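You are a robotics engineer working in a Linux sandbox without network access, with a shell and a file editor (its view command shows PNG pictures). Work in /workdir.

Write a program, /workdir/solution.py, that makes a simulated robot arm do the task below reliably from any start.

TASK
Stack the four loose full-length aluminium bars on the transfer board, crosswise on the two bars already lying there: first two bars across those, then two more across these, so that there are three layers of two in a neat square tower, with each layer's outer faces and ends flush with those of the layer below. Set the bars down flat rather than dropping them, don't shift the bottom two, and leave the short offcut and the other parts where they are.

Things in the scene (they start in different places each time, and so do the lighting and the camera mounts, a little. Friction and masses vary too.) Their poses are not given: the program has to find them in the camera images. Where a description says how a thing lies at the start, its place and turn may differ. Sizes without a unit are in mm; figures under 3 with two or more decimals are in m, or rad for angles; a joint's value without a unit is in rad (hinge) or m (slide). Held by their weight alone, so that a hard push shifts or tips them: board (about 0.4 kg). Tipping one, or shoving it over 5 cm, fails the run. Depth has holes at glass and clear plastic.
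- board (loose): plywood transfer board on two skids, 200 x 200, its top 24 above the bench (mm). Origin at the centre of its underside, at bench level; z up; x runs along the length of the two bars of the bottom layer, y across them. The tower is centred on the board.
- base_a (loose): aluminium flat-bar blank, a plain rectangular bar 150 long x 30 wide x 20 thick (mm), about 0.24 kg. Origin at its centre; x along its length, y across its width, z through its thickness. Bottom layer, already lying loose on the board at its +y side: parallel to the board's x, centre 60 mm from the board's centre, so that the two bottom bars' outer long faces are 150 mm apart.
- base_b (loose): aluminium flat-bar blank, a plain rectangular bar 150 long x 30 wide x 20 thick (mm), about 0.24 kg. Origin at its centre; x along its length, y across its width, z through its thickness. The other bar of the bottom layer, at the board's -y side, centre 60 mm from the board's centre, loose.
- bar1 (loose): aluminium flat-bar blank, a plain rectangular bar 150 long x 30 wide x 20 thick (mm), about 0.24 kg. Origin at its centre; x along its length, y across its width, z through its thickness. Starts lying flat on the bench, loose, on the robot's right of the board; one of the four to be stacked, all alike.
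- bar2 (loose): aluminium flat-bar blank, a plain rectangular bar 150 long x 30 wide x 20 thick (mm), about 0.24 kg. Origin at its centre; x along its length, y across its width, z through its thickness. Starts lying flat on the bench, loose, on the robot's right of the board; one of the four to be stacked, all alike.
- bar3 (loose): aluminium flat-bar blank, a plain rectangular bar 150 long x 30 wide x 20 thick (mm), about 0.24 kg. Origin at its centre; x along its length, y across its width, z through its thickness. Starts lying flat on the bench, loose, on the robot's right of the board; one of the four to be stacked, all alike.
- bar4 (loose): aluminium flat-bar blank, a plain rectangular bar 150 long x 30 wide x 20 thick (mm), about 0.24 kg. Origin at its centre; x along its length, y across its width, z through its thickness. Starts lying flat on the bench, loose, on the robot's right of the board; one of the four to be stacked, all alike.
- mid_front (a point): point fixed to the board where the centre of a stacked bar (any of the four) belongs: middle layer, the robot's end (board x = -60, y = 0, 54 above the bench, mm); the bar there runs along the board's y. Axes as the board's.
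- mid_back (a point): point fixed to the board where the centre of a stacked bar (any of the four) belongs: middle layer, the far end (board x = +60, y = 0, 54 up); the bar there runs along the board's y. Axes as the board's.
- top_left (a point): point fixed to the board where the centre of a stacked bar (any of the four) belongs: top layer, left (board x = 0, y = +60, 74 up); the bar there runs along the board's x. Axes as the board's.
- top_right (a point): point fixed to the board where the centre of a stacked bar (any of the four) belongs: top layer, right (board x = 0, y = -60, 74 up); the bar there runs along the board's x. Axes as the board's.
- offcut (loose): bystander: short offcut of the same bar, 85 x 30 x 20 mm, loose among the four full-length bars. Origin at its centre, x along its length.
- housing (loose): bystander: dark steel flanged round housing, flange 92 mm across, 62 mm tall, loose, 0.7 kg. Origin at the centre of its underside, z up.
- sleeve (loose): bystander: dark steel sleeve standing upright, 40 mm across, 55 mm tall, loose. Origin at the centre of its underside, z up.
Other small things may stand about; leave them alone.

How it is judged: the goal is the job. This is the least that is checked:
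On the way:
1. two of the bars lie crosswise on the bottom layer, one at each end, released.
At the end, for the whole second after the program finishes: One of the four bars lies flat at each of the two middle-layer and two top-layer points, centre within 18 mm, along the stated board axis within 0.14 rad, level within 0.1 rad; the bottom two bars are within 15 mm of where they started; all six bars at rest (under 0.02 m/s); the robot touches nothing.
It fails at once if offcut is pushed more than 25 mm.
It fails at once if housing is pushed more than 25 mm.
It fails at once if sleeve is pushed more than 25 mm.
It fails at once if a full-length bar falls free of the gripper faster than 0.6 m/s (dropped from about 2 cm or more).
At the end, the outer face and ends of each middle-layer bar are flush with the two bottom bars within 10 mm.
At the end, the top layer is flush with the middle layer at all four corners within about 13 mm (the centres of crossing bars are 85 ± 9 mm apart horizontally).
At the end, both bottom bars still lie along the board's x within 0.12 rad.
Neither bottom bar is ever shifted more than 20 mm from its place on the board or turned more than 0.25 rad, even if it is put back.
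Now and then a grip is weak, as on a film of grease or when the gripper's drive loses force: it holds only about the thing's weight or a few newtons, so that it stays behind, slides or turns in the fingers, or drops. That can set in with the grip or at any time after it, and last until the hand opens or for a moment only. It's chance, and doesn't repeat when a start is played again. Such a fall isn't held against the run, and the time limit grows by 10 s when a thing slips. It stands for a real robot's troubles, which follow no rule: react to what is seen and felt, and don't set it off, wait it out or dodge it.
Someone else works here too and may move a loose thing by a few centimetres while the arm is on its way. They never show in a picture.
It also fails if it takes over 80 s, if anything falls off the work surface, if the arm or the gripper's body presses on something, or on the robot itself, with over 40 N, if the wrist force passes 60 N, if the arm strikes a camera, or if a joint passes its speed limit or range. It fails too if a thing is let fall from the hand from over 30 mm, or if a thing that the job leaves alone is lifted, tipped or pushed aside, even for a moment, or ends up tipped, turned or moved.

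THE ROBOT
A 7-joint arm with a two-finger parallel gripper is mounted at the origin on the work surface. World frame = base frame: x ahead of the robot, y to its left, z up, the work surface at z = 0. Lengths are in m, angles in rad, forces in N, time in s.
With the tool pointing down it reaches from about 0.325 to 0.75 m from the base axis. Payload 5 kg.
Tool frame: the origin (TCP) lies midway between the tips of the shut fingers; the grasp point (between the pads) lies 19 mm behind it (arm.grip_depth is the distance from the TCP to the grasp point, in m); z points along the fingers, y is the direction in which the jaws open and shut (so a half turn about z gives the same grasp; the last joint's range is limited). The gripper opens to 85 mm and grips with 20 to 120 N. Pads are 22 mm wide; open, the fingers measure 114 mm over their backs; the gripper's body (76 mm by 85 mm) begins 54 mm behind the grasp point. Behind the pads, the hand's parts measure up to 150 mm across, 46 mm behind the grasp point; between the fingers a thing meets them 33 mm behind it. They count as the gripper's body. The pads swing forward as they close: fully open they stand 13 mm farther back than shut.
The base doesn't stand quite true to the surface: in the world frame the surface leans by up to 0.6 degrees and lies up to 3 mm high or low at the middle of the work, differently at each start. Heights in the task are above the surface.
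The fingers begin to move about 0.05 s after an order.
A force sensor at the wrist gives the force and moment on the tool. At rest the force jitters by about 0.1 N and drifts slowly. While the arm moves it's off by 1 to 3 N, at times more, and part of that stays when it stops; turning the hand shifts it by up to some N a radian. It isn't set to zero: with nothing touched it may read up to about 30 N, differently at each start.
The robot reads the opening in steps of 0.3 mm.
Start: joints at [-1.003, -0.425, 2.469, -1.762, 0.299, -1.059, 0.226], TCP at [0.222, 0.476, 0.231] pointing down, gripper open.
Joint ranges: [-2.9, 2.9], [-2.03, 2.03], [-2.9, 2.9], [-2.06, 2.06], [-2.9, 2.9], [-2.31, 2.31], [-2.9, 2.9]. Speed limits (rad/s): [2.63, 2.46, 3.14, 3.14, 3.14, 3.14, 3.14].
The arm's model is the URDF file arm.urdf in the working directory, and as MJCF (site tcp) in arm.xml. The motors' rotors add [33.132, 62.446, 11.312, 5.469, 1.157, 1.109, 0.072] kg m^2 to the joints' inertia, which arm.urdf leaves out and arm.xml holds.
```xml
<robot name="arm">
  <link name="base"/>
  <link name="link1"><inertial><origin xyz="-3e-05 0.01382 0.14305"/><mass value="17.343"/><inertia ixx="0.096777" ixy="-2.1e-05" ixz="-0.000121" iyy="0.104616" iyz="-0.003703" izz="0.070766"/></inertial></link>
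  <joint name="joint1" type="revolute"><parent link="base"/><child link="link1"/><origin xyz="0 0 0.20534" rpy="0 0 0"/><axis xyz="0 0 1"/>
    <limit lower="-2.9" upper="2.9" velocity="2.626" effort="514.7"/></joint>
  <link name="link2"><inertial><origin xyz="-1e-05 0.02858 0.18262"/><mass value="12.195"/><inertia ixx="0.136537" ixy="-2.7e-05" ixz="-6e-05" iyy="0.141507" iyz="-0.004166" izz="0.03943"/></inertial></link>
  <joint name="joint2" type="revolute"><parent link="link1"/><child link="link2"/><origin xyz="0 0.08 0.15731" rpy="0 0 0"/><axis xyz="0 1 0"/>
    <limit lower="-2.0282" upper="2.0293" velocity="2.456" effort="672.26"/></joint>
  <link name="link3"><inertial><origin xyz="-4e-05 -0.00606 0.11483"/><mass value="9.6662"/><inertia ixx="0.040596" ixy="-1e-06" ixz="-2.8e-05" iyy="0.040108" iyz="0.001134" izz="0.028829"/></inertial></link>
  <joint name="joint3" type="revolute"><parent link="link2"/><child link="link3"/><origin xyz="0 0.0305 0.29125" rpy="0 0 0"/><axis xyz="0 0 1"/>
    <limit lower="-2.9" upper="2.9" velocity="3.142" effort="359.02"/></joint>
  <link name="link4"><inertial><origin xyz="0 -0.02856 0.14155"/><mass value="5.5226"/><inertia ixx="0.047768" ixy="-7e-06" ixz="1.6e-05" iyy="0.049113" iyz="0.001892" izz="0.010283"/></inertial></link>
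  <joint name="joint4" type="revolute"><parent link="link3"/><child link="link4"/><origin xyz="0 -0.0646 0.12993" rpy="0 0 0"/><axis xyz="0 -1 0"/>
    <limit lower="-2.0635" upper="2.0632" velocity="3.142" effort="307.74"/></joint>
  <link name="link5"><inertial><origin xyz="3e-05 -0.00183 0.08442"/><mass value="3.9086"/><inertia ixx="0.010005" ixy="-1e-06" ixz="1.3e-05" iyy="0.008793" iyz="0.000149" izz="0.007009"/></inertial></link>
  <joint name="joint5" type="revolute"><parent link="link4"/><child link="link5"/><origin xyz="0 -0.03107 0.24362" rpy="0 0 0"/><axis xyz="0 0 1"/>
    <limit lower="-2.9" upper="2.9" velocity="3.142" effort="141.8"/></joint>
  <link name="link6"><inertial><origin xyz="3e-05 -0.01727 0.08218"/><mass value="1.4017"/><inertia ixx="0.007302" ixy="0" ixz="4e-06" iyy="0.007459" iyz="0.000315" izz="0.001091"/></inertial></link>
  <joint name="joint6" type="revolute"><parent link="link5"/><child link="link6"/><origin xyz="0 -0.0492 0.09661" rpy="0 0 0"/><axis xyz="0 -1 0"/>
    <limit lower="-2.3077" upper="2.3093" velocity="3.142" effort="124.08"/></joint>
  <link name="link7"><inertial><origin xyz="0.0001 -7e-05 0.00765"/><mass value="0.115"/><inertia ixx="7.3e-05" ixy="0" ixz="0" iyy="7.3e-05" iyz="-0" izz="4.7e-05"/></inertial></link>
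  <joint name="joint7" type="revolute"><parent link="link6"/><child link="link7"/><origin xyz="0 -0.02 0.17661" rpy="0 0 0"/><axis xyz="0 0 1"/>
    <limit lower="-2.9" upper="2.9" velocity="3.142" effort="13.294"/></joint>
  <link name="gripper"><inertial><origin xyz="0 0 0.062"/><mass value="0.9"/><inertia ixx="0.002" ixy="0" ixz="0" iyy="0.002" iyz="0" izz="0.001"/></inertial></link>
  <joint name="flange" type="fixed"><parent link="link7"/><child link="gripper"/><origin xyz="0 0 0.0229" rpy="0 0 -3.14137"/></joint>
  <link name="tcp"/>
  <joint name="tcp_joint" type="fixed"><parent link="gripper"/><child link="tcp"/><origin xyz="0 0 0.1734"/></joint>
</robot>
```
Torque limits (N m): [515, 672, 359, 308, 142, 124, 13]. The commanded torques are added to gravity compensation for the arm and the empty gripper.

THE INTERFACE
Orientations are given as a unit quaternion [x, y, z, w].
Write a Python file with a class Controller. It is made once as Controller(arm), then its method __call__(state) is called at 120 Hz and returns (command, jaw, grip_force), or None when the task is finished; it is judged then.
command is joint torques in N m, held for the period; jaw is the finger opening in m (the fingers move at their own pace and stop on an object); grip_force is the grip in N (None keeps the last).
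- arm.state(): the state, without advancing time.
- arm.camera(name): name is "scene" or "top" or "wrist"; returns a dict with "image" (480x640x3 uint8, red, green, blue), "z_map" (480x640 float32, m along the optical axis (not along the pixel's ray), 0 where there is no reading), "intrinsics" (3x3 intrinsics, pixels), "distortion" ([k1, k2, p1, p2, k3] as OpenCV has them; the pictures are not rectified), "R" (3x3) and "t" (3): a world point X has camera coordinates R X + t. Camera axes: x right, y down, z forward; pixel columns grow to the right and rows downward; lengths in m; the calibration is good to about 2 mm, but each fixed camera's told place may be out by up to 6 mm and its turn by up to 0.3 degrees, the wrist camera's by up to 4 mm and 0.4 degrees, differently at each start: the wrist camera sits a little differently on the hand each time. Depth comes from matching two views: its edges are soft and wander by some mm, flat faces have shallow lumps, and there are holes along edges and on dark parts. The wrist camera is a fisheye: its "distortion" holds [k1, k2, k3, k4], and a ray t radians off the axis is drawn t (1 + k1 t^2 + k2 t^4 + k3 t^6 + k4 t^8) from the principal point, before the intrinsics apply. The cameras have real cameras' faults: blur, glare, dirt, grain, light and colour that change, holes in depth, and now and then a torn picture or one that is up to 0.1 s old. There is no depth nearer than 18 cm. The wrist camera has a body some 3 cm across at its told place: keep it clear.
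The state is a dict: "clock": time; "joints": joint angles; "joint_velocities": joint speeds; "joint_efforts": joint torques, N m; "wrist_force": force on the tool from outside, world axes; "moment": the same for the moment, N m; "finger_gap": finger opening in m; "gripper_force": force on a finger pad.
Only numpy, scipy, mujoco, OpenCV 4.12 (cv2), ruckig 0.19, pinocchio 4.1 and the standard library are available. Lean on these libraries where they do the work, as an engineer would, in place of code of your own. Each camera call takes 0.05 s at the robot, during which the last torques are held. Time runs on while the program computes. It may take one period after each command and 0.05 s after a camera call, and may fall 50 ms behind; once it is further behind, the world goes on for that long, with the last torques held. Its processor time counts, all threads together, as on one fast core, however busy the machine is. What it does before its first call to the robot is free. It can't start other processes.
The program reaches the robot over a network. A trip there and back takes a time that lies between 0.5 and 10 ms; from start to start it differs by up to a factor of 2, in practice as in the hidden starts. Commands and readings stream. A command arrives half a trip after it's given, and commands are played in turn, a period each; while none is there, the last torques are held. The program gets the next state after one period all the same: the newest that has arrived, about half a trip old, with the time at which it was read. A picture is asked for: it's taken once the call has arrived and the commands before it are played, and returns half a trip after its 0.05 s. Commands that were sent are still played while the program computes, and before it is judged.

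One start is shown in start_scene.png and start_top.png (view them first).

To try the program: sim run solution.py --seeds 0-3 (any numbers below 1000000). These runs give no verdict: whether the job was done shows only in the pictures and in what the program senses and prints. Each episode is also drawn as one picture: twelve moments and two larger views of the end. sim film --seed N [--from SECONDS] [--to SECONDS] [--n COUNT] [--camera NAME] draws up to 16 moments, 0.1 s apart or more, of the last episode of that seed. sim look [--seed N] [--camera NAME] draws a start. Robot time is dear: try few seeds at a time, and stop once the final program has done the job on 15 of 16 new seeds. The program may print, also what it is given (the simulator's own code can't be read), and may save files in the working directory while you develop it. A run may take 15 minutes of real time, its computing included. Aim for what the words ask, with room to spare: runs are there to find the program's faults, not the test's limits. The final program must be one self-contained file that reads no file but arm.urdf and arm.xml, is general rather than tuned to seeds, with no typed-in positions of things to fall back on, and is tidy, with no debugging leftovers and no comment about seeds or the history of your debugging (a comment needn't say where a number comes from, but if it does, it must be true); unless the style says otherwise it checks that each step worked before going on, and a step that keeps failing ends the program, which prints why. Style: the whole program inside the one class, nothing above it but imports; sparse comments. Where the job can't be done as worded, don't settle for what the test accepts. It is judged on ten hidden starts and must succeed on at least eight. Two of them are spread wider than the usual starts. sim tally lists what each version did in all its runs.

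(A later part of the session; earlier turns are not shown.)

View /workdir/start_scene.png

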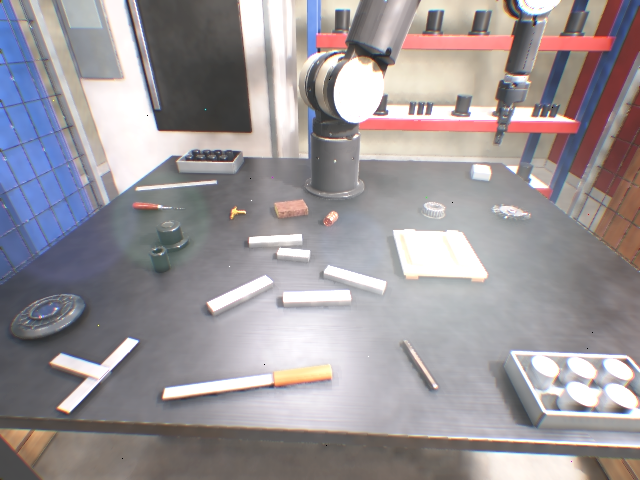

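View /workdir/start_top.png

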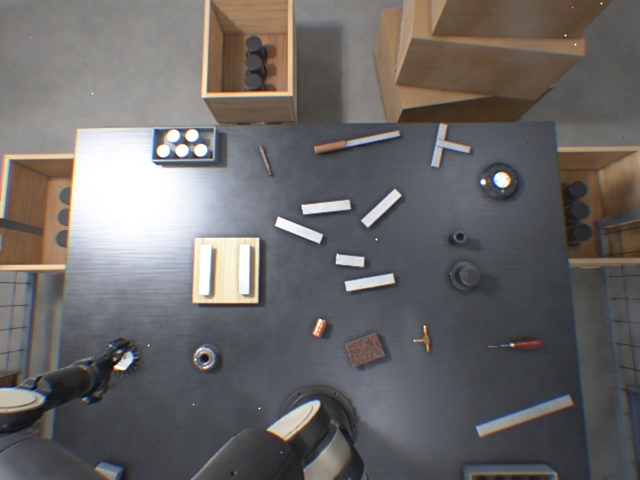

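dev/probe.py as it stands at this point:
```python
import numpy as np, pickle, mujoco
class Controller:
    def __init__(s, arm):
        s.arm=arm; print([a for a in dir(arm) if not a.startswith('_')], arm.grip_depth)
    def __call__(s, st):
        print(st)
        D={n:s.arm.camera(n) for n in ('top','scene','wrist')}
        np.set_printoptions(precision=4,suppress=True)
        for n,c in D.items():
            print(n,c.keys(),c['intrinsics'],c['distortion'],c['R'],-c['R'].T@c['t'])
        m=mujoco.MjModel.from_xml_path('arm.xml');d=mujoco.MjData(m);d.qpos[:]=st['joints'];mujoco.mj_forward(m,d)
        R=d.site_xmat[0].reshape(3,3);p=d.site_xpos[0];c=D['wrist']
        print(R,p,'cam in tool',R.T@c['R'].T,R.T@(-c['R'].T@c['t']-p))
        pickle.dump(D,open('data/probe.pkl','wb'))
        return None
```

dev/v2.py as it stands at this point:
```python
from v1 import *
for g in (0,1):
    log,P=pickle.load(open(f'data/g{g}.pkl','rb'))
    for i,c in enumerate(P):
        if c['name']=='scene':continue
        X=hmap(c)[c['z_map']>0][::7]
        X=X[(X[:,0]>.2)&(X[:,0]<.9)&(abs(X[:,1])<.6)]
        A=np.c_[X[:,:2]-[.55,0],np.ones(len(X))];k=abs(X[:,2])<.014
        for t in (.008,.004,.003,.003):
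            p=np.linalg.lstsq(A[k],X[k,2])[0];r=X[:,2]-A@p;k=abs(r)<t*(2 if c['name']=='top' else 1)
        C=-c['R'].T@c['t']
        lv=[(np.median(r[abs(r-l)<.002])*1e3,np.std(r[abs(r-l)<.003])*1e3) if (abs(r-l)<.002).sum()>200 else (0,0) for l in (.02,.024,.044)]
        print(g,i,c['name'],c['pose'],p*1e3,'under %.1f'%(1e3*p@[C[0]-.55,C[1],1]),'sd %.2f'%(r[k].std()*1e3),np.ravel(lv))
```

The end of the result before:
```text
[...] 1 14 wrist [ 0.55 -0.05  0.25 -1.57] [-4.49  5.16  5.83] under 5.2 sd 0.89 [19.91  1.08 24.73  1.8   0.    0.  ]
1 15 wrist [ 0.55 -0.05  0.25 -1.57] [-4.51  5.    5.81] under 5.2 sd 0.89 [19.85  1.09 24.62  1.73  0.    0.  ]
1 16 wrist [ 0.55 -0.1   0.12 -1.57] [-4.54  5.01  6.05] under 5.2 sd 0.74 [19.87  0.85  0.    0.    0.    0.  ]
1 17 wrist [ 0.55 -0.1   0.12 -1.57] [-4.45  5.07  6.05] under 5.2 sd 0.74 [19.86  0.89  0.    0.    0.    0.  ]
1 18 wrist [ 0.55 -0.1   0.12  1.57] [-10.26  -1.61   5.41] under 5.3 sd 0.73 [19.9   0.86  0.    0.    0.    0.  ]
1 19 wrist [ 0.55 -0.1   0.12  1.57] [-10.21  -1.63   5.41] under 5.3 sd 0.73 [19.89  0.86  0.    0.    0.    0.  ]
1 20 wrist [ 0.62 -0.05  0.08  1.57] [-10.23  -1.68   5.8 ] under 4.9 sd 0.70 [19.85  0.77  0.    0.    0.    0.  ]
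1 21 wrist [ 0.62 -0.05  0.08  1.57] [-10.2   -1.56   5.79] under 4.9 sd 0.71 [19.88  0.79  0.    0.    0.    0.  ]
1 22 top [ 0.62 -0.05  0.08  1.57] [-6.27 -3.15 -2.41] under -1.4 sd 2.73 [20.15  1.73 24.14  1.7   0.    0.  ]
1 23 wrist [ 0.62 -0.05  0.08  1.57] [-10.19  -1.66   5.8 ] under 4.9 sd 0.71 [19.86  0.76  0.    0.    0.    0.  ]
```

```bash
cd /workdir; cat > solution.py <<'E'
from types import SimpleNamespace

import cv2
import mujoco
import numpy as np
import ruckig
from scipy.interpolate import CubicSpline
from scipy.spatial.transform import Rotation


class Controller:
    """Stacks four bars crosswise on the two that lie on the board.

    The job is a generator that is advanced once per control period. A pose is
    (x, y, z, yaw, pitch, roll) in the bench frame; at zero angles the tool points down.
    A bar's pose is that of the middle of its upper face.
    """

    class Abort(Exception):
        pass

    DT = 1 / 120
    JOINT_SPEED = 0.7 * np.array([2.63, 2.46, 3.14, 3.14, 3.14, 3.14, 3.14])
    JOINT_ACCEL = np.array([4.0, 4.0, 7.0, 9.0, 10.0, 10.0, 14.0])
    TORQUE = 0.8 * np.array([515, 672, 359, 308, 142, 124, 13])
    BANDWIDTH = np.array([20.0, 20.0, 22.0, 24.0, 28.0, 28.0, 32.0])
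    DRY_FRICTION = np.array([4.5, 4.5, 2.7, 2.9, 1.4, 1.2, 0.13])
    DOWN = np.diag([1.0, -1.0, -1.0])

    LENGTH, WIDTH, THICK = 0.150, 0.030, 0.020
    BOARD_TOP, BOARD_HALF, SPREAD = 0.024, 0.100, 0.060
    GRIP, BITE = 45.0, 0.0155
    FLUSH = 0.004

    def __init__(self, arm):
        cv2.setNumThreads(1)
        self.arm = arm
        self.model = mujoco.MjModel.from_xml_path("arm.xml")
        self.model.opt.gravity[:] = 0
        self.data = mujoco.MjData(self.model)
        self.state = self.q = None
        self.dq, self.ddq, self.integral = np.zeros((3, 7))
        self.jaw = 0.085
        self.coasting = False
        self.bench_rot, self.bench_origin = np.eye(3), np.zeros(3)
        self.mount_error = np.zeros(3)
        self.rays = {}
        self.tower = None
        self.leads, self.free_spots = [], []
        self.job = self.run()

    def __call__(self, state):
        self.state = state
        if self.q is None:
            self.q = np.array(state["joints"])
        try:
            next(self.job)
        except StopIteration:
            return None
        except self.Abort as why:
            print(f"Stopped: {why}")
            return None
        return self.torque(), self.jaw, self.GRIP

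    # Motion

    def torque(self):
        if self.coasting:
            return self.integral
        model, data, w = self.model, self.data, self.BANDWIDTH
        data.qpos[:], data.qvel[:] = self.state["joints"], self.dq
        mujoco.mj_forward(model, data)
        mass = np.zeros((7, 7))
        mujoco.mj_fullM(model, data, mass)
        error = self.q - self.state["joints"]
        rate_error = self.dq - self.state["joint_velocities"]
        self.integral = self.integral + mass @ (0.2 * w**3 * error) * self.DT
        torque = mass @ (self.ddq + w**2 * error + 1.6 * w * rate_error) + data.qfrc_bias
        torque += self.integral + self.DRY_FRICTION * np.tanh(self.dq / 0.01)
        return np.clip(torque, -self.TORQUE, self.TORQUE)

    @staticmethod
    def axes(pose):
        return Rotation.from_euler("ZYX", pose[3:]).as_matrix()

    @staticmethod
    def level(x, y, z, yaw):
        return np.array([x, y, z, yaw, 0.0, 0.0])

    @staticmethod
    def wrap(angle, period=np.pi):
        return (angle + period / 2) % period - period / 2

    def shifted(self, pose, x=0.0, y=0.0, z=0.0):
        return np.r_[pose[:3] + self.axes(pose) @ [x, y, z], pose[3:]]

    def forward(self, q):
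        self.data.qpos[:] = q
        mujoco.mj_kinematics(self.model, self.data)
        return self.data.site_xpos[0].copy(), self.data.site_xmat[0].reshape(3, 3).copy()

    def pose(self):
        point, rot = self.forward(self.q)
        angles = Rotation.from_matrix(self.bench_rot.T @ rot @ self.DOWN).as_euler("ZYX")
        return np.r_[self.bench_rot.T @ (point - self.bench_origin), angles]

    def inverse(self, pose, q, swivel_offset=0.0):
        point = self.bench_rot @ pose[:3] + self.bench_origin
        rot = self.bench_rot @ self.axes(pose) @ self.DOWN
        # Swinging the elbow with the radius keeps joint 4 off its stop and off full stretch.
        swivel = 3 * (np.hypot(*point[:2]) - 0.52) + swivel_offset
        jac = np.zeros((7, 7))
        jac[6, 2] = 1
        for _ in range(40):
            now_point, now_rot = self.forward(q)
            turn = cv2.Rodrigues(rot @ now_rot.T)[0].ravel()
            error = np.r_[point - now_point, turn, swivel - q[2]]
            if np.abs(error).max() < 1e-6:
                low, high = self.model.jnt_range.T
                if np.all((q > low + 0.02) & (q < high - 0.02)):
                    return q
                break
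            mujoco.mj_comPos(self.model, self.data)
            mujoco.mj_jacSite(self.model, self.data, jac[:3], jac[3:6], 0)
            step = np.linalg.solve(jac.T @ jac + 1e-6 * np.eye(7), jac.T @ error)
            q = q + step * min(1, 0.3 / np.abs(step).max())
        raise self.Abort(f"the pose {np.round(pose, 3)} is out of reach")

    def profile(self, change, speed, accel):
        limits = ruckig.InputParameter(len(change))
        limits.synchronization = ruckig.Synchronization.Phase
        limits.current_position, limits.target_position = np.zeros(len(change)), change
        limits.max_velocity, limits.max_acceleration, limits.max_jerk = speed, accel, 8 * accel
        trajectory = ruckig.Trajectory(len(change))
        ruckig.Ruckig(len(change)).calculate(limits, trajectory)
        return trajectory

    def follow(self, times, joints, until=None, braking=0.0):
        """Tracks a joint path within the limits; True if `until` cut it short."""
        path = CubicSpline(times, joints, bc_type="clamped")
        rate = min(1, (self.JOINT_SPEED / (np.abs(path(times, 1)) + 1e-9)).min(),
                   np.sqrt(self.JOINT_ACCEL / (np.abs(path(times, 2)) + 1e-9)).min())
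        t, slowing, stopped = 0.0, 0.0, False
        while t < times[-1] and rate > 0:
            self.q, self.dq = path(t), path(t, 1) * rate
            self.ddq = path(t, 2) * rate**2 - path(t, 1) * slowing
            yield
            if until and not stopped and until():
                stopped, slowing = True, rate / max(braking, self.DT / 2)
            rate -= slowing * self.DT
            t += rate * self.DT
        if not stopped:
            self.q = path(times[-1])
        self.dq, self.ddq = np.zeros((2, 7))
        return stopped

    def move(self, *poses, speed=0.6, until=None, braking=0.0):
        """Goes through the poses in straight legs that overlap a little in time."""
        start = self.pose()
        legs, begin, end = [], 0.0, 0.05
        for change in np.diff([start, *poses], axis=0):
            leg = self.profile(change, np.repeat([speed, 2.0], 3), np.repeat([1.6, 7.0], 3))
            legs.append((begin, leg))
            end = max(end, begin + leg.duration)
            begin += leg.duration - min(0.25, 0.4 * leg.duration)
        times = np.linspace(0, end, int(end / 0.04) + 4)
        joints = [self.q]
        for t in times[1:]:
            pose = start + sum(np.array(leg.at_time(np.clip(t - t0, 0, leg.duration))[0])
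                               for t0, leg in legs)
            joints.append(self.inverse(pose, joints[-1]))
            if len(joints) % 16 == 0:
                yield
        return (yield from self.follow(times, joints, until, braking))

    def unfold(self, pose):
        """Joint move from the start posture into the working posture."""
        bearing = np.arctan2(pose[1], pose[0])
        goal = self.inverse(pose, np.array([bearing, 0.6, 0, -1.4, 0, -1.1, bearing - pose[3]]))
        leg = self.profile(goal - self.q, self.JOINT_SPEED, 0.8 * self.JOINT_ACCEL)
        times = np.linspace(0, leg.duration, 50)
        yield from self.follow(times, [self.q + leg.at_time(t)[0] for t in times])

    def travel(self, goal, **options):
        """Up, across above everything that stands about, and down to the goal."""
        start = self.pose()
        height = max(goal[2], min(start[2], 0.2), 0.1)
        poses = [goal]
        if start[2] < 0.11:
            poses.insert(0, np.r_[start[:2], min(height, start[2] + 0.08), start[3:]])
        return (yield from self.move(*poses, **options))

    def wait(self, seconds):
        for _ in range(round(seconds / self.DT)):
            yield

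    def press(self, goal, speed, force):
        """Moves towards the goal until something pushes back; True if it did."""
        rest = self.state["wrist_force"][2]
        return (yield from self.move(
            goal, speed=speed, until=lambda: self.state["wrist_force"][2] - rest > force))

    def set_jaw(self, opening):
        self.jaw = opening
        yield from self.wait(0.1)
        for _ in range(25):
            before = self.state["finger_gap"]
            yield from self.wait(0.06)
            if abs(self.state["finger_gap"] - before) < 0.0005:
                return

    def handy(self, pose):
        """The pose or its half turn, whichever the wrist gets to sooner."""
        bearing = np.arctan2(pose[1], pose[0])
        turns = [k for k in range(-2, 3)
                 if abs(pose[3] + k * np.pi - bearing) < 2.0 and abs(pose[3] + k * np.pi) < 3.0]
        now = self.pose()[3]
        k = min(turns, key=lambda k: abs(pose[3] + k * np.pi - now))
        return np.r_[pose[:3], pose[3] + k * np.pi, pose[4:] * (-1) ** abs(k)]

    def viewpoint(self, pose, height, aside=0.0):
        """Where the wrist camera has the place in full view, clear of the fingers."""
        spot = self.shifted(self.level(*pose[:2], height, pose[3]), x=-0.04, y=aside)
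        radius = np.hypot(*spot[:2])
        spot[:2] *= np.clip(radius, 0.34, np.sqrt(0.765**2 - (height + 0.01) ** 2)) / radius
        return spot

    # Vision

    def look(self, name="wrist"):
        """A picture as heights above the bench, which is found anew in each picture."""
        # A picture may be 0.1 s old, and the last torque is held while it is taken.
        yield from self.wait(0.11)
        for _ in range(4):
            self.coasting = True
            yield
            shot = self.arm.camera(name)
            self.coasting = False
            view = self.rectify(name, shot)
            yield
            if view:
                return view
        raise self.Abort(f"the {name} camera does not show the bench")

    def rectify(self, name, shot):
        intrinsics, distortion = np.array(shot["intrinsics"]), np.array(shot["distortion"])
        if name not in self.rays:
            undistort = cv2.fisheye.undistortPoints if name == "wrist" else cv2.undistortPoints
            pixels = np.mgrid[:640:4, :480:4].T.astype(float) + 1.5
            coarse = undistort(pixels.reshape(-1, 1, 2), intrinsics, distortion)
            rays = cv2.resize(coarse.reshape(pixels.shape), (640, 480))
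            self.rays[name] = np.dstack([rays, np.ones((480, 640))]).astype(np.float32)
        rot = self.bench_rot.T @ shot["R"].T
        eye = self.bench_rot.T @ (-shot["R"].T @ shot["t"] - self.bench_origin)
        if name == "wrist":
            eye = eye + self.axes(self.pose()) @ self.mount_error
        depth = cv2.medianBlur(shot["z_map"], 5)
        points = self.rays[name] * depth[..., None]

        sample = points[::6, ::6][depth[::6, ::6] > 0] @ rot.T + eye
        sample = sample[(np.abs(sample[:, 2]) < 0.02) & (np.hypot(*sample[:, :2].T) < 0.9)]
        if len(sample) < 300:
            return None
        design = np.c_[sample[:, :2] - eye[:2], np.ones(len(sample))]
        residual = sample[:, 2] - np.percentile(sample[:, 2], 30)
        for band in (0.009, 0.006, 0.004, 0.003):
            near = np.abs(residual) < band
            plane = np.linalg.lstsq(design[near], sample[near, 2], rcond=None)[0]
            residual = sample[:, 2] - design @ plane
        rot = Rotation.from_rotvec([-plane[1], plane[0], 0]).as_matrix() @ rot
        eye = eye - [0, 0, plane[2]]
        points = cv2.transform(points, np.c_[rot, eye])
        return SimpleNamespace(name=name, intrinsics=intrinsics, distortion=distortion, rot=rot,
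                               eye=eye, points=points, valid=depth > 0, plane=plane)

    def heights(self, view, origin, reach, step):
        """Lays a grid in the origin's plane; how far above it is what shows behind each node."""
        axes = self.axes(origin)
        count = 2 * round(reach / step) + 1
        to_camera = np.linalg.inv(np.diag([1.0, 1.0, 1.0])) @ view.rot.T
        camera = np.array([[1 / step, 0, count // 2], [0, 1 / step, count // 2], [0, 0, 1]])
        homography = to_camera @ np.c_[axes[:, :2], origin[:3] - view.eye]
        undo = cv2.fisheye if view.name == "wrist" else cv2
        if view.name == "wrist":
            maps = undo.initUndistortRectifyMap(view.intrinsics, view.distortion, np.eye(3),
                                                camera @ np.linalg.inv(homography),
                                                (count, count), cv2.CV_32FC1)
        else:
            maps = undo.initUndistortRectifyMap(view.intrinsics, view.distortion,
                                                np.linalg.inv(homography), camera,
                                                (count, count), cv2.CV_32FC1)
        above = cv2.transform(view.points, np.r_[axes[:, 2], -axes[:, 2] @ origin[:3]][None])
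        above[~view.valid] = np.nan
        return cv2.remap(above, *maps, cv2.INTER_NEAREST, borderValue=np.nan)

    @staticmethod
    def votes(heights, tolerance):
        """+1 where the plane is solid, -1 where it is seen through, 0 where it is hidden."""
        return (np.abs(heights) < tolerance).astype(np.float32) - (heights <= -tolerance)

    def fit(self, view, guess, width, offsets, reach, sweep, step=0.001, tolerance=0.002):
        """Slides and turns parallel bars, `offsets` across, in the guess's plane to fit best."""
        span = reach + np.hypot(self.LENGTH / 2, max(offsets) + width / 2)
        votes = self.votes(self.heights(view, guess, span, step), tolerance)
        middle, slack = len(votes) // 2, round(reach / step)
        box = round(self.LENGTH / step), round(width / step)
        nodes = np.arange(-slack, slack + 1)

        def scores(angle):
            warp = cv2.getRotationMatrix2D((middle, middle), np.degrees(angle), 1)
            mean = cv2.blur(cv2.warpAffine(votes, warp, votes.shape), box)
            rows = [middle + round(offset / step) for offset in offsets]
            return sum(mean[row - slack:row + slack + 1, middle - slack:middle + slack + 1]
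                       for row in rows) / len(rows)

        angle = 0.0
        for spread, spacing in ((sweep, 0.12), (0.09, 0.03), (0.03, 0.006)):
            angles = angle + spacing * np.arange(-np.ceil(spread / spacing), spread / spacing + 1)
            stack = []
            for trial in angles:
                stack.append(scores(trial))
                if len(stack) % 8 == 0:
                    yield
            stack = np.array(stack)
            angle = angles[stack.max((1, 2)).argmax()]
        weight = np.maximum(stack - stack.max() + 0.004, 0)
        weight /= weight.sum()
        angle = weight.sum((1, 2)) @ angles
        x = (weight.sum((0, 1)) @ nodes - (1 - box[0] % 2) / 2) * step
        y = (weight.sum((0, 2)) @ nodes - (1 - box[1] % 2) / 2) * step
        turned = Rotation.from_euler("ZYX", guess[3:]) * Rotation.from_rotvec([0, 0, angle])
        return self.shifted(np.r_[guess[:3], turned.as_euler("ZYX")], x, y), stack.max()

    def faces(self, view):
        """Poses of the smooth patches that stand above the bench, other than the board."""
        points = view.points[::2, ::2]
        height = np.where(view.valid[::2, ::2], points[..., 2], np.float32(-1))
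        rough = cv2.morphologyEx(height, cv2.MORPH_GRADIENT, np.ones((3, 3)))
        smooth = (height > 0.012) & (rough < 0.003)
        count, labels, stats, _ = cv2.connectedComponentsWithStats(smooth.astype(np.uint8), None, 4)
        found = []
        for label in np.flatnonzero(stats[1:, cv2.CC_STAT_AREA] > 150) + 1:
            patch = points[labels == label].astype(float)
            for _ in range(3):
                centre = patch.mean(0)
                normal = np.linalg.eigh(np.cov(patch.T))[1][:, 0]
                distance = np.abs((patch - centre) @ normal)
                patch = patch[distance <= np.percentile(distance, 85)]
            normal *= np.sign(normal[2])
            if normal[2] > np.cos(0.05):
                if abs(centre[2] - self.BOARD_TOP) > 0.002:
                    found.append(self.level(*centre, 0.0))
            elif normal[2] > 0.68:
                found.append(np.r_[centre, 0, np.arctan2(normal[0], normal[2]), -np.arcsin(normal[1])])
        return found

    def find_bars(self, view, place, radius):
        """Everything near the place that may be a bar; `whole` if both its ends are seen."""
        bars = []
        for face in self.faces(view):
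            if np.hypot(*(face[:2] - place[:2])) > radius:
                continue
            if any(np.all(np.abs((face[:3] - bar.pose[:3]) @ self.axes(bar.pose))
                          < [0.075, 0.015, 0.003]) for bar in bars):
                continue
            for width in (self.WIDTH, self.THICK):
                pose, score = yield from self.fit(view, face, width, [0], 0.055, np.pi / 2)
                votes = self.votes(self.heights(view, pose, 0.085, 0.001), 0.002)
                across = np.abs(np.arange(-85, 86)) / 1000
                inside = votes[across < width / 2 - 0.001]
                beside = votes[(across > width / 2 + 0.003) & (across < width / 2 + 0.008)]
                solid, gone = (inside > 0).mean(0), (inside < 0).mean(0)
                if (score > 0.25 and gone[13:-13].mean() < 0.08 and (beside > 0).mean() < 0.4
                        and min(solid[:6].mean(), solid[-6:].mean()) < 0.5):
                    whole = score > 0.6 and min(solid[11:17].mean(), solid[-17:-11].mean()) > 0.25
                    bars.append(SimpleNamespace(pose=pose, width=width, whole=whole, score=score))
                    break
        return bars

    def survey(self):
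        """Rough places of the tower and of all long things, from the top camera."""
        view = yield from self.look("top")
        if self.tower is None:
            guess = self.level(0.5, 0.1, self.top_of(0), 0.0)
            self.tower, score = yield from self.fit(
                view, guess, self.WIDTH, [-self.SPREAD, self.SPREAD], 0.45, np.pi / 2, 0.004, 0.011)
            if score < 0.3:
                self.tower = None
                return
        origin, step = self.level(0.5, 0.0, self.THICK, 0.0), 0.003
        heights = self.heights(view, origin, 0.7, step)
        grid = (np.indices(heights.shape).T - len(heights) // 2) * step + origin[:2]
        on_board = np.abs((grid - self.tower[:2]) @ self.axes(self.tower)[:2, :2]).max(2)
        raised = (heights > -0.011) & (heights < 0.04) & (on_board > self.BOARD_HALF + 0.015)
        raised = cv2.morphologyEx(raised.astype(np.uint8), cv2.MORPH_OPEN, np.ones((3, 3)))
        yield
        self.leads = []
        for outline in cv2.findContours(raised, cv2.RETR_EXTERNAL, cv2.CHAIN_APPROX_SIMPLE)[0]:
            centre, size, angle = cv2.minAreaRect(outline)
            place = grid[round(centre[1]), round(centre[0])]
            length, area = max(size) * step, cv2.contourArea(outline) * step**2
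            if 0.115 < length < 0.33 and area < 0.055 * length and 0.28 < np.hypot(*place) < 0.8:
                yaw = np.radians(angle + 90 * (size[1] > size[0]))
                self.leads.append(self.level(*place, self.THICK, yaw))
        self.leads.sort(key=lambda lead: np.hypot(*(lead[:2] - self.tower[:2])))

    def locate_tower(self, view, layer):
        """The tower's pose from one of its layers, and how much of that layer is seen."""
        guess = self.level(*self.tower[:2], self.top_of(layer), self.tower[3] + layer * np.pi / 2)
        pose, score = yield from self.fit(
            view, guess, self.WIDTH, [-self.SPREAD, self.SPREAD], 0.06, 0.4)
        pose[3] = self.wrap(pose[3] - layer * np.pi / 2)
        return pose, score

    # The job

    def top_of(self, layer):
        return self.BOARD_TOP + (layer + 1) * self.THICK

    def slot(self, layer, side):
        centre = self.level(*self.tower[:2], self.top_of(layer), self.tower[3] + layer * np.pi / 2)
        return self.shifted(centre, y=side * self.SPREAD)

    def misfit(self, pose, other):
        """How far the worse end of a bar is from where the other pose has it."""
        along, other_along = self.axes(pose)[:, 0], self.axes(other)[:, 0]
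        skew = (along - np.sign(along @ other_along) * other_along) * self.LENGTH / 2
        return max(np.linalg.norm(pose[:3] - other[:3] + end * skew) for end in (-1, 1))

    def calibrate(self):
        """Two opposite views of the tower give the bench's lean and the camera's mount error."""
        bearing = np.arctan2(self.tower[1], self.tower[0])
        yaws = [bearing + np.pi / 2, bearing - np.pi / 2]
        yield from self.unfold(self.viewpoint(self.level(*self.tower[:3], yaws[0]), 0.19))
        sightings = []
        for attempt in range(6):
            yaw = yaws[len(sightings) % 2]
            yield from self.move(self.viewpoint(self.level(*self.tower[:3], yaw), 0.19))
            view = yield from self.look()
            tower, score = yield from self.locate_tower(view, 0)
            if score > 0.3:
                self.tower = tower
            if score > 0.6:
                sightings.append((tower, view, yaw))
            if len(sightings) > 1:
                (first, first_view, _), (second, second_view, yaw) = sightings[-2:]
                error = self.axes(self.level(0, 0, 0, yaw)).T @ (first - second)[:3] / 2
                if np.linalg.norm(error) < 0.007:
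                    break
        else:
            raise self.Abort("the wrist camera gets no steady view of the bottom bars")
        self.mount_error = error
        self.tower[:2] = (first[:2] + second[:2]) / 2
        plane = (first_view.plane + second_view.plane) / 2
        under = (first_view.eye[:2] + second_view.eye[:2]) / 2
        # The bench is within 3 mm of zero and within 4 mm of what the camera says.
        middle = np.array([0.55, 0.0])
        seen = plane[2] + plane[:2] @ (middle - under)
        height = (max(seen - 0.004, -0.003) + min(seen + 0.004, 0.003)) / 2
        self.bench_rot = Rotation.from_rotvec([plane[1], -plane[0], 0]).as_matrix()
        self.bench_origin = np.array([0, 0, height - plane[:2] @ middle])

    def inspect(self, layer):
        """Looks at the tower; gives the layer being built, its empty sides and misplaced bars."""
        for attempt in range(4):
            ahead = self.tower[3] + np.pi / 2 * round((self.pose()[3] - self.tower[3]) / (np.pi / 2))
            centre = self.handy(self.level(*self.tower[:3], ahead))
            aside = (0.0, 0.0, 0.03, -0.03)[attempt]
            yield from self.travel(self.viewpoint(centre, self.top_of(layer) + 0.125, aside))
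            view = yield from self.look()
            tower, score = yield from self.locate_tower(view, layer - 1)
            if score < 0.3:
                layer = max(1, layer - 1) if attempt else layer
                continue
            moved, self.tower = np.hypot(*(tower - self.tower)[:2]), tower
            if moved < 0.015:
                break
        else:
            raise self.Abort("the tower is not to be seen")
        bars = yield from self.find_bars(view, self.tower, 0.16)
        return self.sort_out(bars)

    def sort_out(self, bars):
        def near(bar, layer, side, tolerance):
            return self.misfit(bar.pose, self.slot(layer, side)) < tolerance

        bars = [bar for bar in bars if not any(near(bar, 0, side, 0.025) for side in (-1, 1))]
        for layer in (1, 2):
            empty = []
            for side in (-1, 1):
                seated = [bar for bar in bars
                          if near(bar, layer, side, self.FLUSH * (1 if bar.whole else 2))]
                bars = [bar for bar in bars if not any(bar is other for other in seated)]
                if not seated:
                    empty.append(side)
            if empty:
                break
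        strays = [bar for bar in bars if bar.pose[2] > self.BOARD_TOP + 0.008]
        return layer, empty, sorted(strays, key=lambda bar: -bar.pose[2])

    def sight_bar(self, lead):
        """Hovers over the lead until a whole bar is in plain view there."""
        for attempt in range(4):
            lead = self.handy(lead)
            height = max(lead[2] + 0.095, self.clearance(lead)) + 0.025 * (attempt > 1)
            yield from self.travel(self.viewpoint(lead, height, (0.0, 0.0, 0.03, -0.03)[attempt]))
            view = yield from self.look()
            bars = yield from self.find_bars(view, lead, 0.11)
            bars = [bar for bar in bars if not self.belongs(bar.pose)]
            if not bars and attempt:
                break
            if bars:
                bar = min(bars, key=lambda bar: np.linalg.norm(bar.pose[:3] - lead[:3]))
                if bar.whole:
                    return bar, view
                lead = bar.pose
        return None, None

    def clearance(self, pose):
        return 0.12

    def belongs(self, pose):
        return any(self.misfit(pose, self.slot(layer, side)) < (self.FLUSH if layer else 0.025)
                   for layer in range(self.layer + 1) for side in (-1, 1))

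    def plan_grasp(self, bar, view):
        """The grip nearest the middle, and the widest opening, with room for the fingers."""
        pose = self.handy(bar.pose)
        points = view.points[::2, ::2][view.valid[::2, ::2]]
        x, y, z = ((points - pose[:3]) @ self.axes(pose)).T
        tall = (z > 0.002 - self.BITE) & (np.abs(y) > bar.width / 2 + 0.004) & (np.abs(x) < 0.08)
        x, y, z = x[tall], np.abs(y[tall]), z[tall]
        finger = np.interp(z + self.BITE, [0.0, 0.035, 0.065], [0.017, 0.020, 0.045])
        for shift in (0.0, 0.013, -0.013, 0.026, -0.026):
            for play in (0.030, 0.018, 0.010):
                opening = bar.width + play
                if np.sum((np.abs(x - shift) < 0.016) & (y < opening / 2 + finger)) < 6:
                    return self.shifted(pose, x=shift, z=-self.BITE), opening, shift
        return None, None, None

    def pick(self, lead):
        """Grips the bar at the lead; gives it, or None."""
        self.jaw = self.WIDTH + 0.030
        for _ in range(3):
            bar, view = yield from self.sight_bar(lead)
            if bar is None:
                return None
            grasp, opening, bar.shift = self.plan_grasp(bar, view)
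            if grasp is None:
                print("No room for the fingers beside a bar.")
                return None
            self.jaw, lead = opening, bar.pose
            above = self.shifted(grasp, z=0.07)
            yield from self.move(above)
            view = yield from self.look()
            again, score = yield from self.fit(view, bar.pose, bar.width, [0], 0.02, 0.1)
            if score > 0.25 and self.misfit(again, bar.pose) > 0.006 or score < 0:
                continue
            blocked = yield from self.press(self.shifted(grasp, z=self.BITE + 0.003), 0.3, 12)
            if not blocked:
                blocked = yield from self.press(grasp, 0.05, 6)
            if not blocked:
                yield from self.set_jaw(0.0)
                if abs(self.state["finger_gap"] - bar.width) < 0.004:
                    return bar
                yield from self.set_jaw(opening)
            yield from self.move(above)
        return None

    def place(self, bar, layer, side):
        """Carries the bar to its slot and sets it down; False if it was lost on the way."""
        def lost():
            return self.state["finger_gap"] < bar.width - 0.006

        def tool_pose():
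            return self.shifted(self.handy(self.slot(layer, side)), x=bar.shift, z=-self.BITE)

        if (yield from self.travel(self.shifted(tool_pose(), z=0.055), until=lost, braking=0.35)):
            return False
        view = yield from self.look()
        tower, score = yield from self.locate_tower(view, layer - 1)
        goal = tool_pose()
        if (yield from self.move(self.shifted(goal, z=0.018), until=lost, braking=0.1)):
            return False
        touched = yield from self.press(self.shifted(goal, z=0.002), 0.03, 6)
        if not touched:
            touched = yield from self.press(self.shifted(goal, z=-0.005), 0.008, 8)
        if lost():
            return False
        yield from self.set_jaw(bar.width + 0.016)
        yield from self.move(self.shifted(self.pose(), z=0.03))
        return True

    def run(self):
        for _ in range(3):
            if self.tower is None:
                yield from self.survey()
        if self.tower is None:
            raise self.Abort("the board with its two bars is not to be seen")
        yield from self.calibrate()
        self.layer, empty, strays = 1, [-1, 1], []
        for _ in range(10):
            lead = strays[0].pose if strays else self.leads.pop(0)
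            bar = yield from self.pick(lead)
            if bar:
                side = max(empty, key=lambda side: np.hypot(*(self.slot(self.layer, side) - bar.pose)[:2]))
                if not (yield from self.place(bar, self.layer, side)):
                    self.leads.insert(0, self.level(*self.pose()[:2], self.THICK, self.pose()[3]))
                    continue
            self.layer, empty, strays = yield from self.inspect(self.layer)
            if not empty:
                print("The tower is complete.")
                return
        raise self.Abort("too many tries")
E
cat > dev/mk.py <<'E'
# builds dev/run.py = solution + logging subclass
src=open('solution.py').read().replace('class Controller:','class Base:')
open('dev/run.py','w').write(src+open('dev/tail.py').read())
E
cat > dev/tail.py <<'E'

import pickle, glob, time, inspect as _i
np.set_printoptions(precision=4,suppress=True,linewidth=170)
class Controller(Base):
    def __init__(s,arm):
        super().__init__(arm); s.log=[]; s.pics=[]; s.verbose=True
    def say(s,*a): print('%.2f'%s.state['clock'],*a)
    def __call__(s,st):
        try: r=super().__call__(st)
        except Exception: s.dump(); raise
        if r is None or (st['clock']>79 and not hasattr(s,'dumped')): s.dump()
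        if r is not None: s.log.append(np.concatenate([[st['clock']],s.q,s.dq,st['joints'],r[0],s.integral,st['wrist_force'],st['moment'],[st['finger_gap'],st['gripper_force'],s.jaw]]))
        return r
    def dump(s):
        s.dumped=1;n='data/r%d.pkl'%(time.time()*10%1e6);print(n)
        pickle.dump((np.array(s.log),s.pics),open(n,'wb'))
    def rectify(s,name,shot):
        s.pics.append(dict(shot,name=name,q=s.q.copy(),clock=s.state['clock'],br=s.bench_rot,bo=s.bench_origin,me=s.mount_error,tower=None if s.tower is None else s.tower.copy(),gap=s.state['finger_gap']))
        return super().rectify(name,shot)
    def survey(s):
        yield from super().survey(); s.say('survey',s.tower,[tuple(np.round(l[[0,1,3]],3).tolist()) for l in s.leads])
    def calibrate(s):
        r=yield from super().calibrate(); s.say('calib',s.mount_error*1e3,s.bench_origin,s.bench_rot[2]);return r
    def locate_tower(s,v,l):
        r=yield from super().locate_tower(v,l); s.say(' #%d tower'%(len(s.pics)-1),l,'d',(r[0]-s.tower)[[0,1,3]]*1e3,'%.2f'%r[1]); return r
    def find_bars(s,v,p,rad):
        r=yield from super().find_bars(v,p,rad)
        for b in r:
            m=min((s.misfit(b.pose,s.slot(l,k)),l,k) for l in range(3) for k in(-1,1))
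            s.say(' #%d bar'%(len(s.pics)-1),('slot %d %d off %.1f'%(m[1],m[2],m[0]*1e3)) if m[0]<.004 else b.pose,b.width,b.whole,'%.2f'%b.score)
        return r
    def press(s,g,sp,f):
        r=yield from super().press(g,sp,f)
        if r: s.say('  touch',sp,'above goal %.1f'%((s.pose()-g)[2]*1e3))
        return r
    def pick(s,*a):
        r=yield from super().pick(*a); s.say('pick',r and (r.shift,s.state['finger_gap'])); return r
    def place(s,*a):
        r=yield from super().place(*a); s.say('place',a[1:],r); return r
E
cat > dev/off.py <<'E'
import sys,pickle,time,numpy as np,cv2
sys.path.insert(0,'.');from solution import Controller
np.set_printoptions(precision=4,suppress=True,linewidth=170)
def run(g):
    try:
        while True: next(g)
    except StopIteration as e: return e.value
def load(C,c):
    C.q=c['q']
    if 'br' in c: C.bench_rot,C.bench_origin,C.mount_error,C.tower=c['br'],c['bo'],c['me'],c['tower']
    return C.rectify(c['name'],c)
def col(v):
    im=cv2.applyColorMap(np.clip((v.points[...,2]+.01)/.11*255,0,255).astype('u1'),cv2.COLORMAP_TURBO);im[~v.valid]=0;return im
if __name__=='__main__':
  for g in (0,1):
    log,P=pickle.load(open(f'data/g{g}.pkl','rb'));C=Controller(None)
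    def look(n):
        yield
        return load(C,P[0])
    C.look=look;t=time.time();run(C.survey());print(time.time()-t,C.tower,np.array(C.leads))
    for i in (6,8,10,11,12,14,16,18,20):
        t=time.time();v=load(C,P[i]);t1=time.time()
        if i<14: print(i,run(C.locate_tower(v,0)))
        t2=time.time()
        for b in run(C.find_bars(v,v.eye,1)):print('  ',b)
        print(i,t1-t,t2-t1,time.time()-t2)
E
python dev/off.py
```

```text
0.07149314880371094 [0.4829 0.3134 0.044  0.4696 0.     0.    ] [[ 0.653   0.027   0.02    1.5708  0.      0.    ]
 [ 0.515  -0.117   0.02    1.6517  0.      0.    ]
 [ 0.707  -0.135   0.02    1.0191  0.      0.    ]
 [ 0.416  -0.357   0.02    1.9196  0.      0.    ]
 [-0.127  -0.555   0.02    1.5708  0.      0.    ]]
6 (array([0.4737, 0.3116, 0.044 , 0.4534, 0.    , 0.    ]), np.float32(0.8867682))
   namespace(pose=array([0.6466, 0.0286, 0.0201, 1.5684, 0.    , 0.    ]), width=0.03, whole=np.False_, score=np.float32(0.69717884))
   namespace(pose=array([0.5004, 0.2571, 0.044 , 0.4512, 0.    , 0.    ]), width=0.03, whole=np.True_, score=np.float32(0.9084084))
   namespace(pose=array([0.4472, 0.3652, 0.0441, 0.4464, 0.    , 0.    ]), width=0.03, whole=np.True_, score=np.float32(0.87111306))
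6 0.009203910827636719 0.022654294967651367 0.07940030097961426
8 (array([0.4729, 0.3102, 0.044 , 0.4506, 0.    , 0.    ]), np.float32(0.7491437))
   namespace(pose=array([0.645 , 0.0303, 0.0201, 1.5415, 0.    , 0.    ]), width=0.03, whole=np.False_, score=np.float32(0.41298437))
   namespace(pose=array([0.4991, 0.2559, 0.0441, 0.4506, 0.    , 0.    ]), width=0.03, whole=np.False_, score=np.float32(0.70583683))
   namespace(pose=array([0.4469, 0.3646, 0.044 , 0.4494, 0.    , 0.    ]), width=0.03, whole=np.True_, score=np.float32(0.7887246))
8 0.004633426666259766 0.02079033851623535 0.08063149452209473
10 (array([0.4718, 0.3063, 0.044 , 0.4512, 0.    , 0.    ]), np.float32(0.91298807))
   namespace(pose=array([0.445 , 0.3605, 0.0441, 0.4479, 0.    , 0.    ]), width=0.03, whole=np.True_, score=np.float32(0.9458446))
   namespace(pose=array([0.4988, 0.2518, 0.044 , 0.4534, 0.    , 0.    ]), width=0.03, whole=np.True_, score=np.float32(0.90098196))
10 0.0042438507080078125 0.021509885787963867 0.05403590202331543
11 (array([0.472 , 0.3064, 0.044 , 0.4519, 0.    , 0.    ]), np.float32(0.88100857))
   namespace(pose=array([0.4451, 0.361 , 0.0441, 0.4526, 0.    , 0.    ]), width=0.03, whole=np.True_, score=np.float32(0.882582))
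   namespace(pose=array([0.4989, 0.2518, 0.044 , 0.4515, 0.    , 0.    ]), width=0.03, whole=np.True_, score=np.float32(0.89907944))
11 0.004450321197509766 0.0212247371673584 0.054482460021972656
12 (array([0.4787, 0.3105, 0.044 , 0.4489, 0.    , 0.    ]), np.float32(0.61861897))
   namespace(pose=array([0.5057, 0.2559, 0.044 , 0.449 , 0.    , 0.    ]), width=0.03, whole=np.True_, score=np.float32(0.8851404))
   namespace(pose=array([0.4519, 0.3643, 0.0441, 0.4451, 0.    , 0.    ]), width=0.03, whole=np.False_, score=np.float32(0.35921353))
12 0.004914760589599609 0.021392107009887695 0.05446624755859375
   namespace(pose=array([ 0.5855, -0.2572,  0.02  ,  1.225 ,  0.    ,  0.    ]), width=0.03, whole=np.False_, score=np.float32(0.2759464))
   namespace(pose=array([ 0.8901, -0.1618,  0.0142, -1.3795,  0.    ,  0.    ]), width=0.02, whole=np.False_, score=np.float32(0.60765237))
   namespace(pose=array([ 0.7068, -0.135 ,  0.0198,  1.0388,  0.    ,  0.    ]), width=0.03, whole=np.True_, score=np.float32(0.8985315))
   namespace(pose=array([ 0.5153, -0.1204,  0.02  ,  1.6625,  0.    ,  0.    ]), width=0.03, whole=np.True_, score=np.float32(0.88435006))
   namespace(pose=array([ 0.6517,  0.0286,  0.02  , -1.5696,  0.    ,  0.    ]), width=0.03, whole=np.True_, score=np.float32(0.8436658))
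14 0.004639387130737305 1.430511474609375e-06 0.1485586166381836
   namespace(pose=array([ 0.585 , -0.2567,  0.0199,  1.253 ,  0.    ,  0.    ]), width=0.03, whole=np.False_, score=np.float32(0.40429884))
   namespace(pose=array([ 0.7048, -0.1349,  0.0199,  1.0443,  0.    ,  0.    ]), width=0.03, whole=np.True_, score=np.float32(0.94751066))
   namespace(pose=array([ 0.5142, -0.1206,  0.02  ,  1.6541,  0.    ,  0.    ]), width=0.03, whole=np.True_, score=np.float32(0.9180367))
   namespace(pose=array([ 0.6499,  0.0283,  0.0199, -1.5708,  0.    ,  0.    ]), width=0.03, whole=np.False_, score=np.float32(0.5557834))
16 0.004469633102416992 1.6689300537109375e-06 0.10002326965332031
   namespace(pose=array([ 0.6453,  0.0253,  0.02  , -1.57  ,  0.    ,  0.    ]), width=0.03, whole=np.False_, score=np.float32(0.6251649))
   namespace(pose=array([ 0.5086, -0.1238,  0.0199,  1.6625,  0.    ,  0.    ]), width=0.03, whole=np.True_, score=np.float32(0.93219227))
   namespace(pose=array([ 0.6985, -0.14  ,  0.0198,  1.032 ,  0.    ,  0.    ]), width=0.03, whole=np.True_, score=np.float32(0.8521697))
18 0.004436016082763672 1.430511474609375e-06 0.0764923095703125
   namespace(pose=array([ 0.6441,  0.0258,  0.02  , -1.5686,  0.    ,  0.    ]), width=0.03, whole=np.False_, score=np.float32(0.7559297))
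   namespace(pose=array([ 0.5092, -0.1243,  0.02  ,  1.6586,  0.    ,  0.    ]), width=0.03, whole=np.False_, score=np.float32(0.3559184))
   namespace(pose=array([ 0.6985, -0.1393,  0.0199,  1.0423,  0.    ,  0.    ]), width=0.03, whole=np.False_, score=np.float32(0.2722984))
   namespace(pose=array([ 0.8841, -0.1856,  0.0143, -1.3742,  0.0043,  0.0689]), width=0.02, whole=np.True_, score=np.float32(0.87036884))
20 0.005401134490966797 1.430511474609375e-06 0.12724709510803223
0.051560163497924805 [ 0.5352  0.3439  0.044  -0.0835  0.      0.    ] [[ 0.446   0.048   0.02    1.8925  0.      0.    ]
 [ 0.635   0.039   0.02    1.5708  0.      0.    ]
 [ 0.428  -0.189   0.02    1.5708  0.      0.    ]
 [ 0.659  -0.261   0.02    1.8158  0.      0.    ]
 [-0.118  -0.555   0.02    1.5708  0.      0.    ]]
6 (array([ 0.5342,  0.3425,  0.044 , -0.1241,  0.    ,  0.    ]), np.float32(0.91601133))
   namespace(pose=array([0.6309, 0.0409, 0.02  , 1.6599, 0.    , 0.    ]), width=0.03, whole=np.False_, score=np.float32(0.7678639))
   namespace(pose=array([ 0.5421,  0.4023,  0.044 , -0.1256,  0.    ,  0.    ]), width=0.03, whole=np.True_, score=np.float32(0.95079905))
   namespace(pose=array([ 0.5262,  0.2823,  0.044 , -0.1123,  0.    ,  0.    ]), width=0.03, whole=np.True_, score=np.float32(0.901163))
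   namespace(pose=array([ 0.4438,  0.0463,  0.0199, -1.2553,  0.    ,  0.    ]), width=0.03, whole=np.True_, score=np.float32(0.8051341))
6 0.009167194366455078 0.0222318172454834 0.10352206230163574
8 (array([ 0.5339,  0.3421,  0.044 , -0.1254,  0.    ,  0.    ]), np.float32(0.90699637))
   namespace(pose=array([0.6307, 0.0408, 0.02  , 1.6555, 0.    , 0.    ]), width=0.03, whole=np.False_, score=np.float32(0.47270313))
   namespace(pose=array([ 0.5415,  0.402 ,  0.044 , -0.1317,  0.    ,  0.    ]), width=0.03, whole=np.True_, score=np.float32(0.96670353))
   namespace(pose=array([ 0.5259,  0.2819,  0.044 , -0.099 ,  0.    ,  0.    ]), width=0.03, whole=np.True_, score=np.float32(0.8752285))
   namespace(pose=array([ 0.4449,  0.0449,  0.02  , -1.2676,  0.    ,  0.    ]), width=0.03, whole=np.False_, score=np.float32(0.79861784))
8 0.004552125930786133 0.0220029354095459 0.10539960861206055
10 (array([ 0.5347,  0.3435,  0.044 , -0.1236,  0.    ,  0.    ]), np.float32(0.90896595))
   namespace(pose=array([ 0.5424,  0.4035,  0.0441, -0.1306,  0.    ,  0.    ]), width=0.03, whole=np.True_, score=np.float32(0.9042745))
   namespace(pose=array([ 0.5269,  0.2829,  0.0439, -0.1091,  0.    ,  0.    ]), width=0.03, whole=np.True_, score=np.float32(0.9474267))
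10 0.004092216491699219 0.021086692810058594 0.05591869354248047
11 (array([ 0.5349,  0.3434,  0.044 , -0.1226,  0.    ,  0.    ]), np.float32(0.904204))
   namespace(pose=array([ 0.5429,  0.4035,  0.0441, -0.1323,  0.    ,  0.    ]), width=0.03, whole=np.True_, score=np.float32(0.90734375))
   namespace(pose=array([ 0.5269,  0.283 ,  0.0439, -0.1046,  0.    ,  0.    ]), width=0.03, whole=np.True_, score=np.float32(0.93533593))
11 0.004495143890380859 0.021236419677734375 0.05600619316101074
12 (array([ 0.5324,  0.3427,  0.044 , -0.1083,  0.    ,  0.    ]), np.float32(0.7344588))
   namespace(pose=array([ 0.5254,  0.283 ,  0.0439, -0.1066,  0.    ,  0.    ]), width=0.03, whole=np.True_, score=np.float32(0.92639345))
   namespace(pose=array([ 0.5662,  0.4001,  0.044 , -0.1279,  0.    ,  0.    ]), width=0.03, whole=np.False_, score=np.float32(0.56343836))
12 0.0053408145904541016 0.02320694923400879 0.054303646087646484
   namespace(pose=array([ 0.6656, -0.2614,  0.0199, -1.1095,  0.    ,  0.    ]), width=0.02, whole=np.False_, score=np.float32(0.28175718))
   namespace(pose=array([ 0.4211, -0.1896,  0.0199, -1.5695,  0.    ,  0.    ]), width=0.03, whole=np.False_, score=np.float32(0.6245265))
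   namespace(pose=array([ 0.877 , -0.1318,  0.0145, -1.3177,  0.    ,  0.    ]), width=0.02, whole=np.False_, score=np.float32(0.5938988))
   namespace(pose=array([0.6294, 0.0418, 0.0199, 1.6693, 0.    , 0.    ]), width=0.03, whole=np.True_, score=np.float32(0.82667077))
   namespace(pose=array([ 0.4431,  0.0479,  0.02  , -1.2775,  0.    ,  0.    ]), width=0.03, whole=np.False_, score=np.float32(0.5845582))
14 0.004494667053222656 1.6689300537109375e-06 0.22025084495544434
   namespace(pose=array([ 0.6542, -0.2637,  0.0199, -1.2605,  0.    ,  0.    ]), width=0.03, whole=np.False_, score=np.float32(0.40457356))
   namespace(pose=array([ 0.4199, -0.1887,  0.02  ,  1.5598,  0.    ,  0.    ]), width=0.03, whole=np.False_, score=np.float32(0.7997543))
   namespace(pose=array([ 0.7115, -0.0501,  0.0199, -1.6669,  0.    ,  0.    ]), width=0.03, whole=np.False_, score=np.float32(0.5302802))
   namespace(pose=array([0.6276, 0.0412, 0.0198, 1.6695, 0.    , 0.    ]), width=0.03, whole=np.False_, score=np.float32(0.5278275))
16 0.005178928375244141 1.430511474609375e-06 0.10346293449401855
   namespace(pose=array([ 0.4443,  0.0469,  0.02  , -1.2606,  0.    ,  0.    ]), width=0.03, whole=np.False_, score=np.float32(0.5302361))
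   namespace(pose=array([0.6309, 0.0427, 0.0199, 1.6629, 0.    , 0.    ]), width=0.03, whole=np.False_, score=np.float32(0.47366992))
   namespace(pose=array([ 0.4223, -0.1873,  0.0199,  1.553 ,  0.    ,  0.    ]), width=0.03, whole=np.False_, score=np.float32(0.29961655))
18 0.004312276840209961 1.430511474609375e-06 0.12384605407714844
   namespace(pose=array([0.6305, 0.0422, 0.0199, 1.6617, 0.    , 0.    ]), width=0.03, whole=np.False_, score=np.float32(0.55386174))
   namespace(pose=array([ 0.4449,  0.0471,  0.02  , -1.2719,  0.    ,  0.    ]), width=0.03, whole=np.False_, score=np.float32(0.375964))
   namespace(pose=array([ 0.7079, -0.1154,  0.0198, -1.6863,  0.    ,  0.    ]), width=0.03, whole=np.False_, score=np.float32(0.3566582))
20 0.004567623138427734 1.6689300537109375e-06 0.12787413597106934
```

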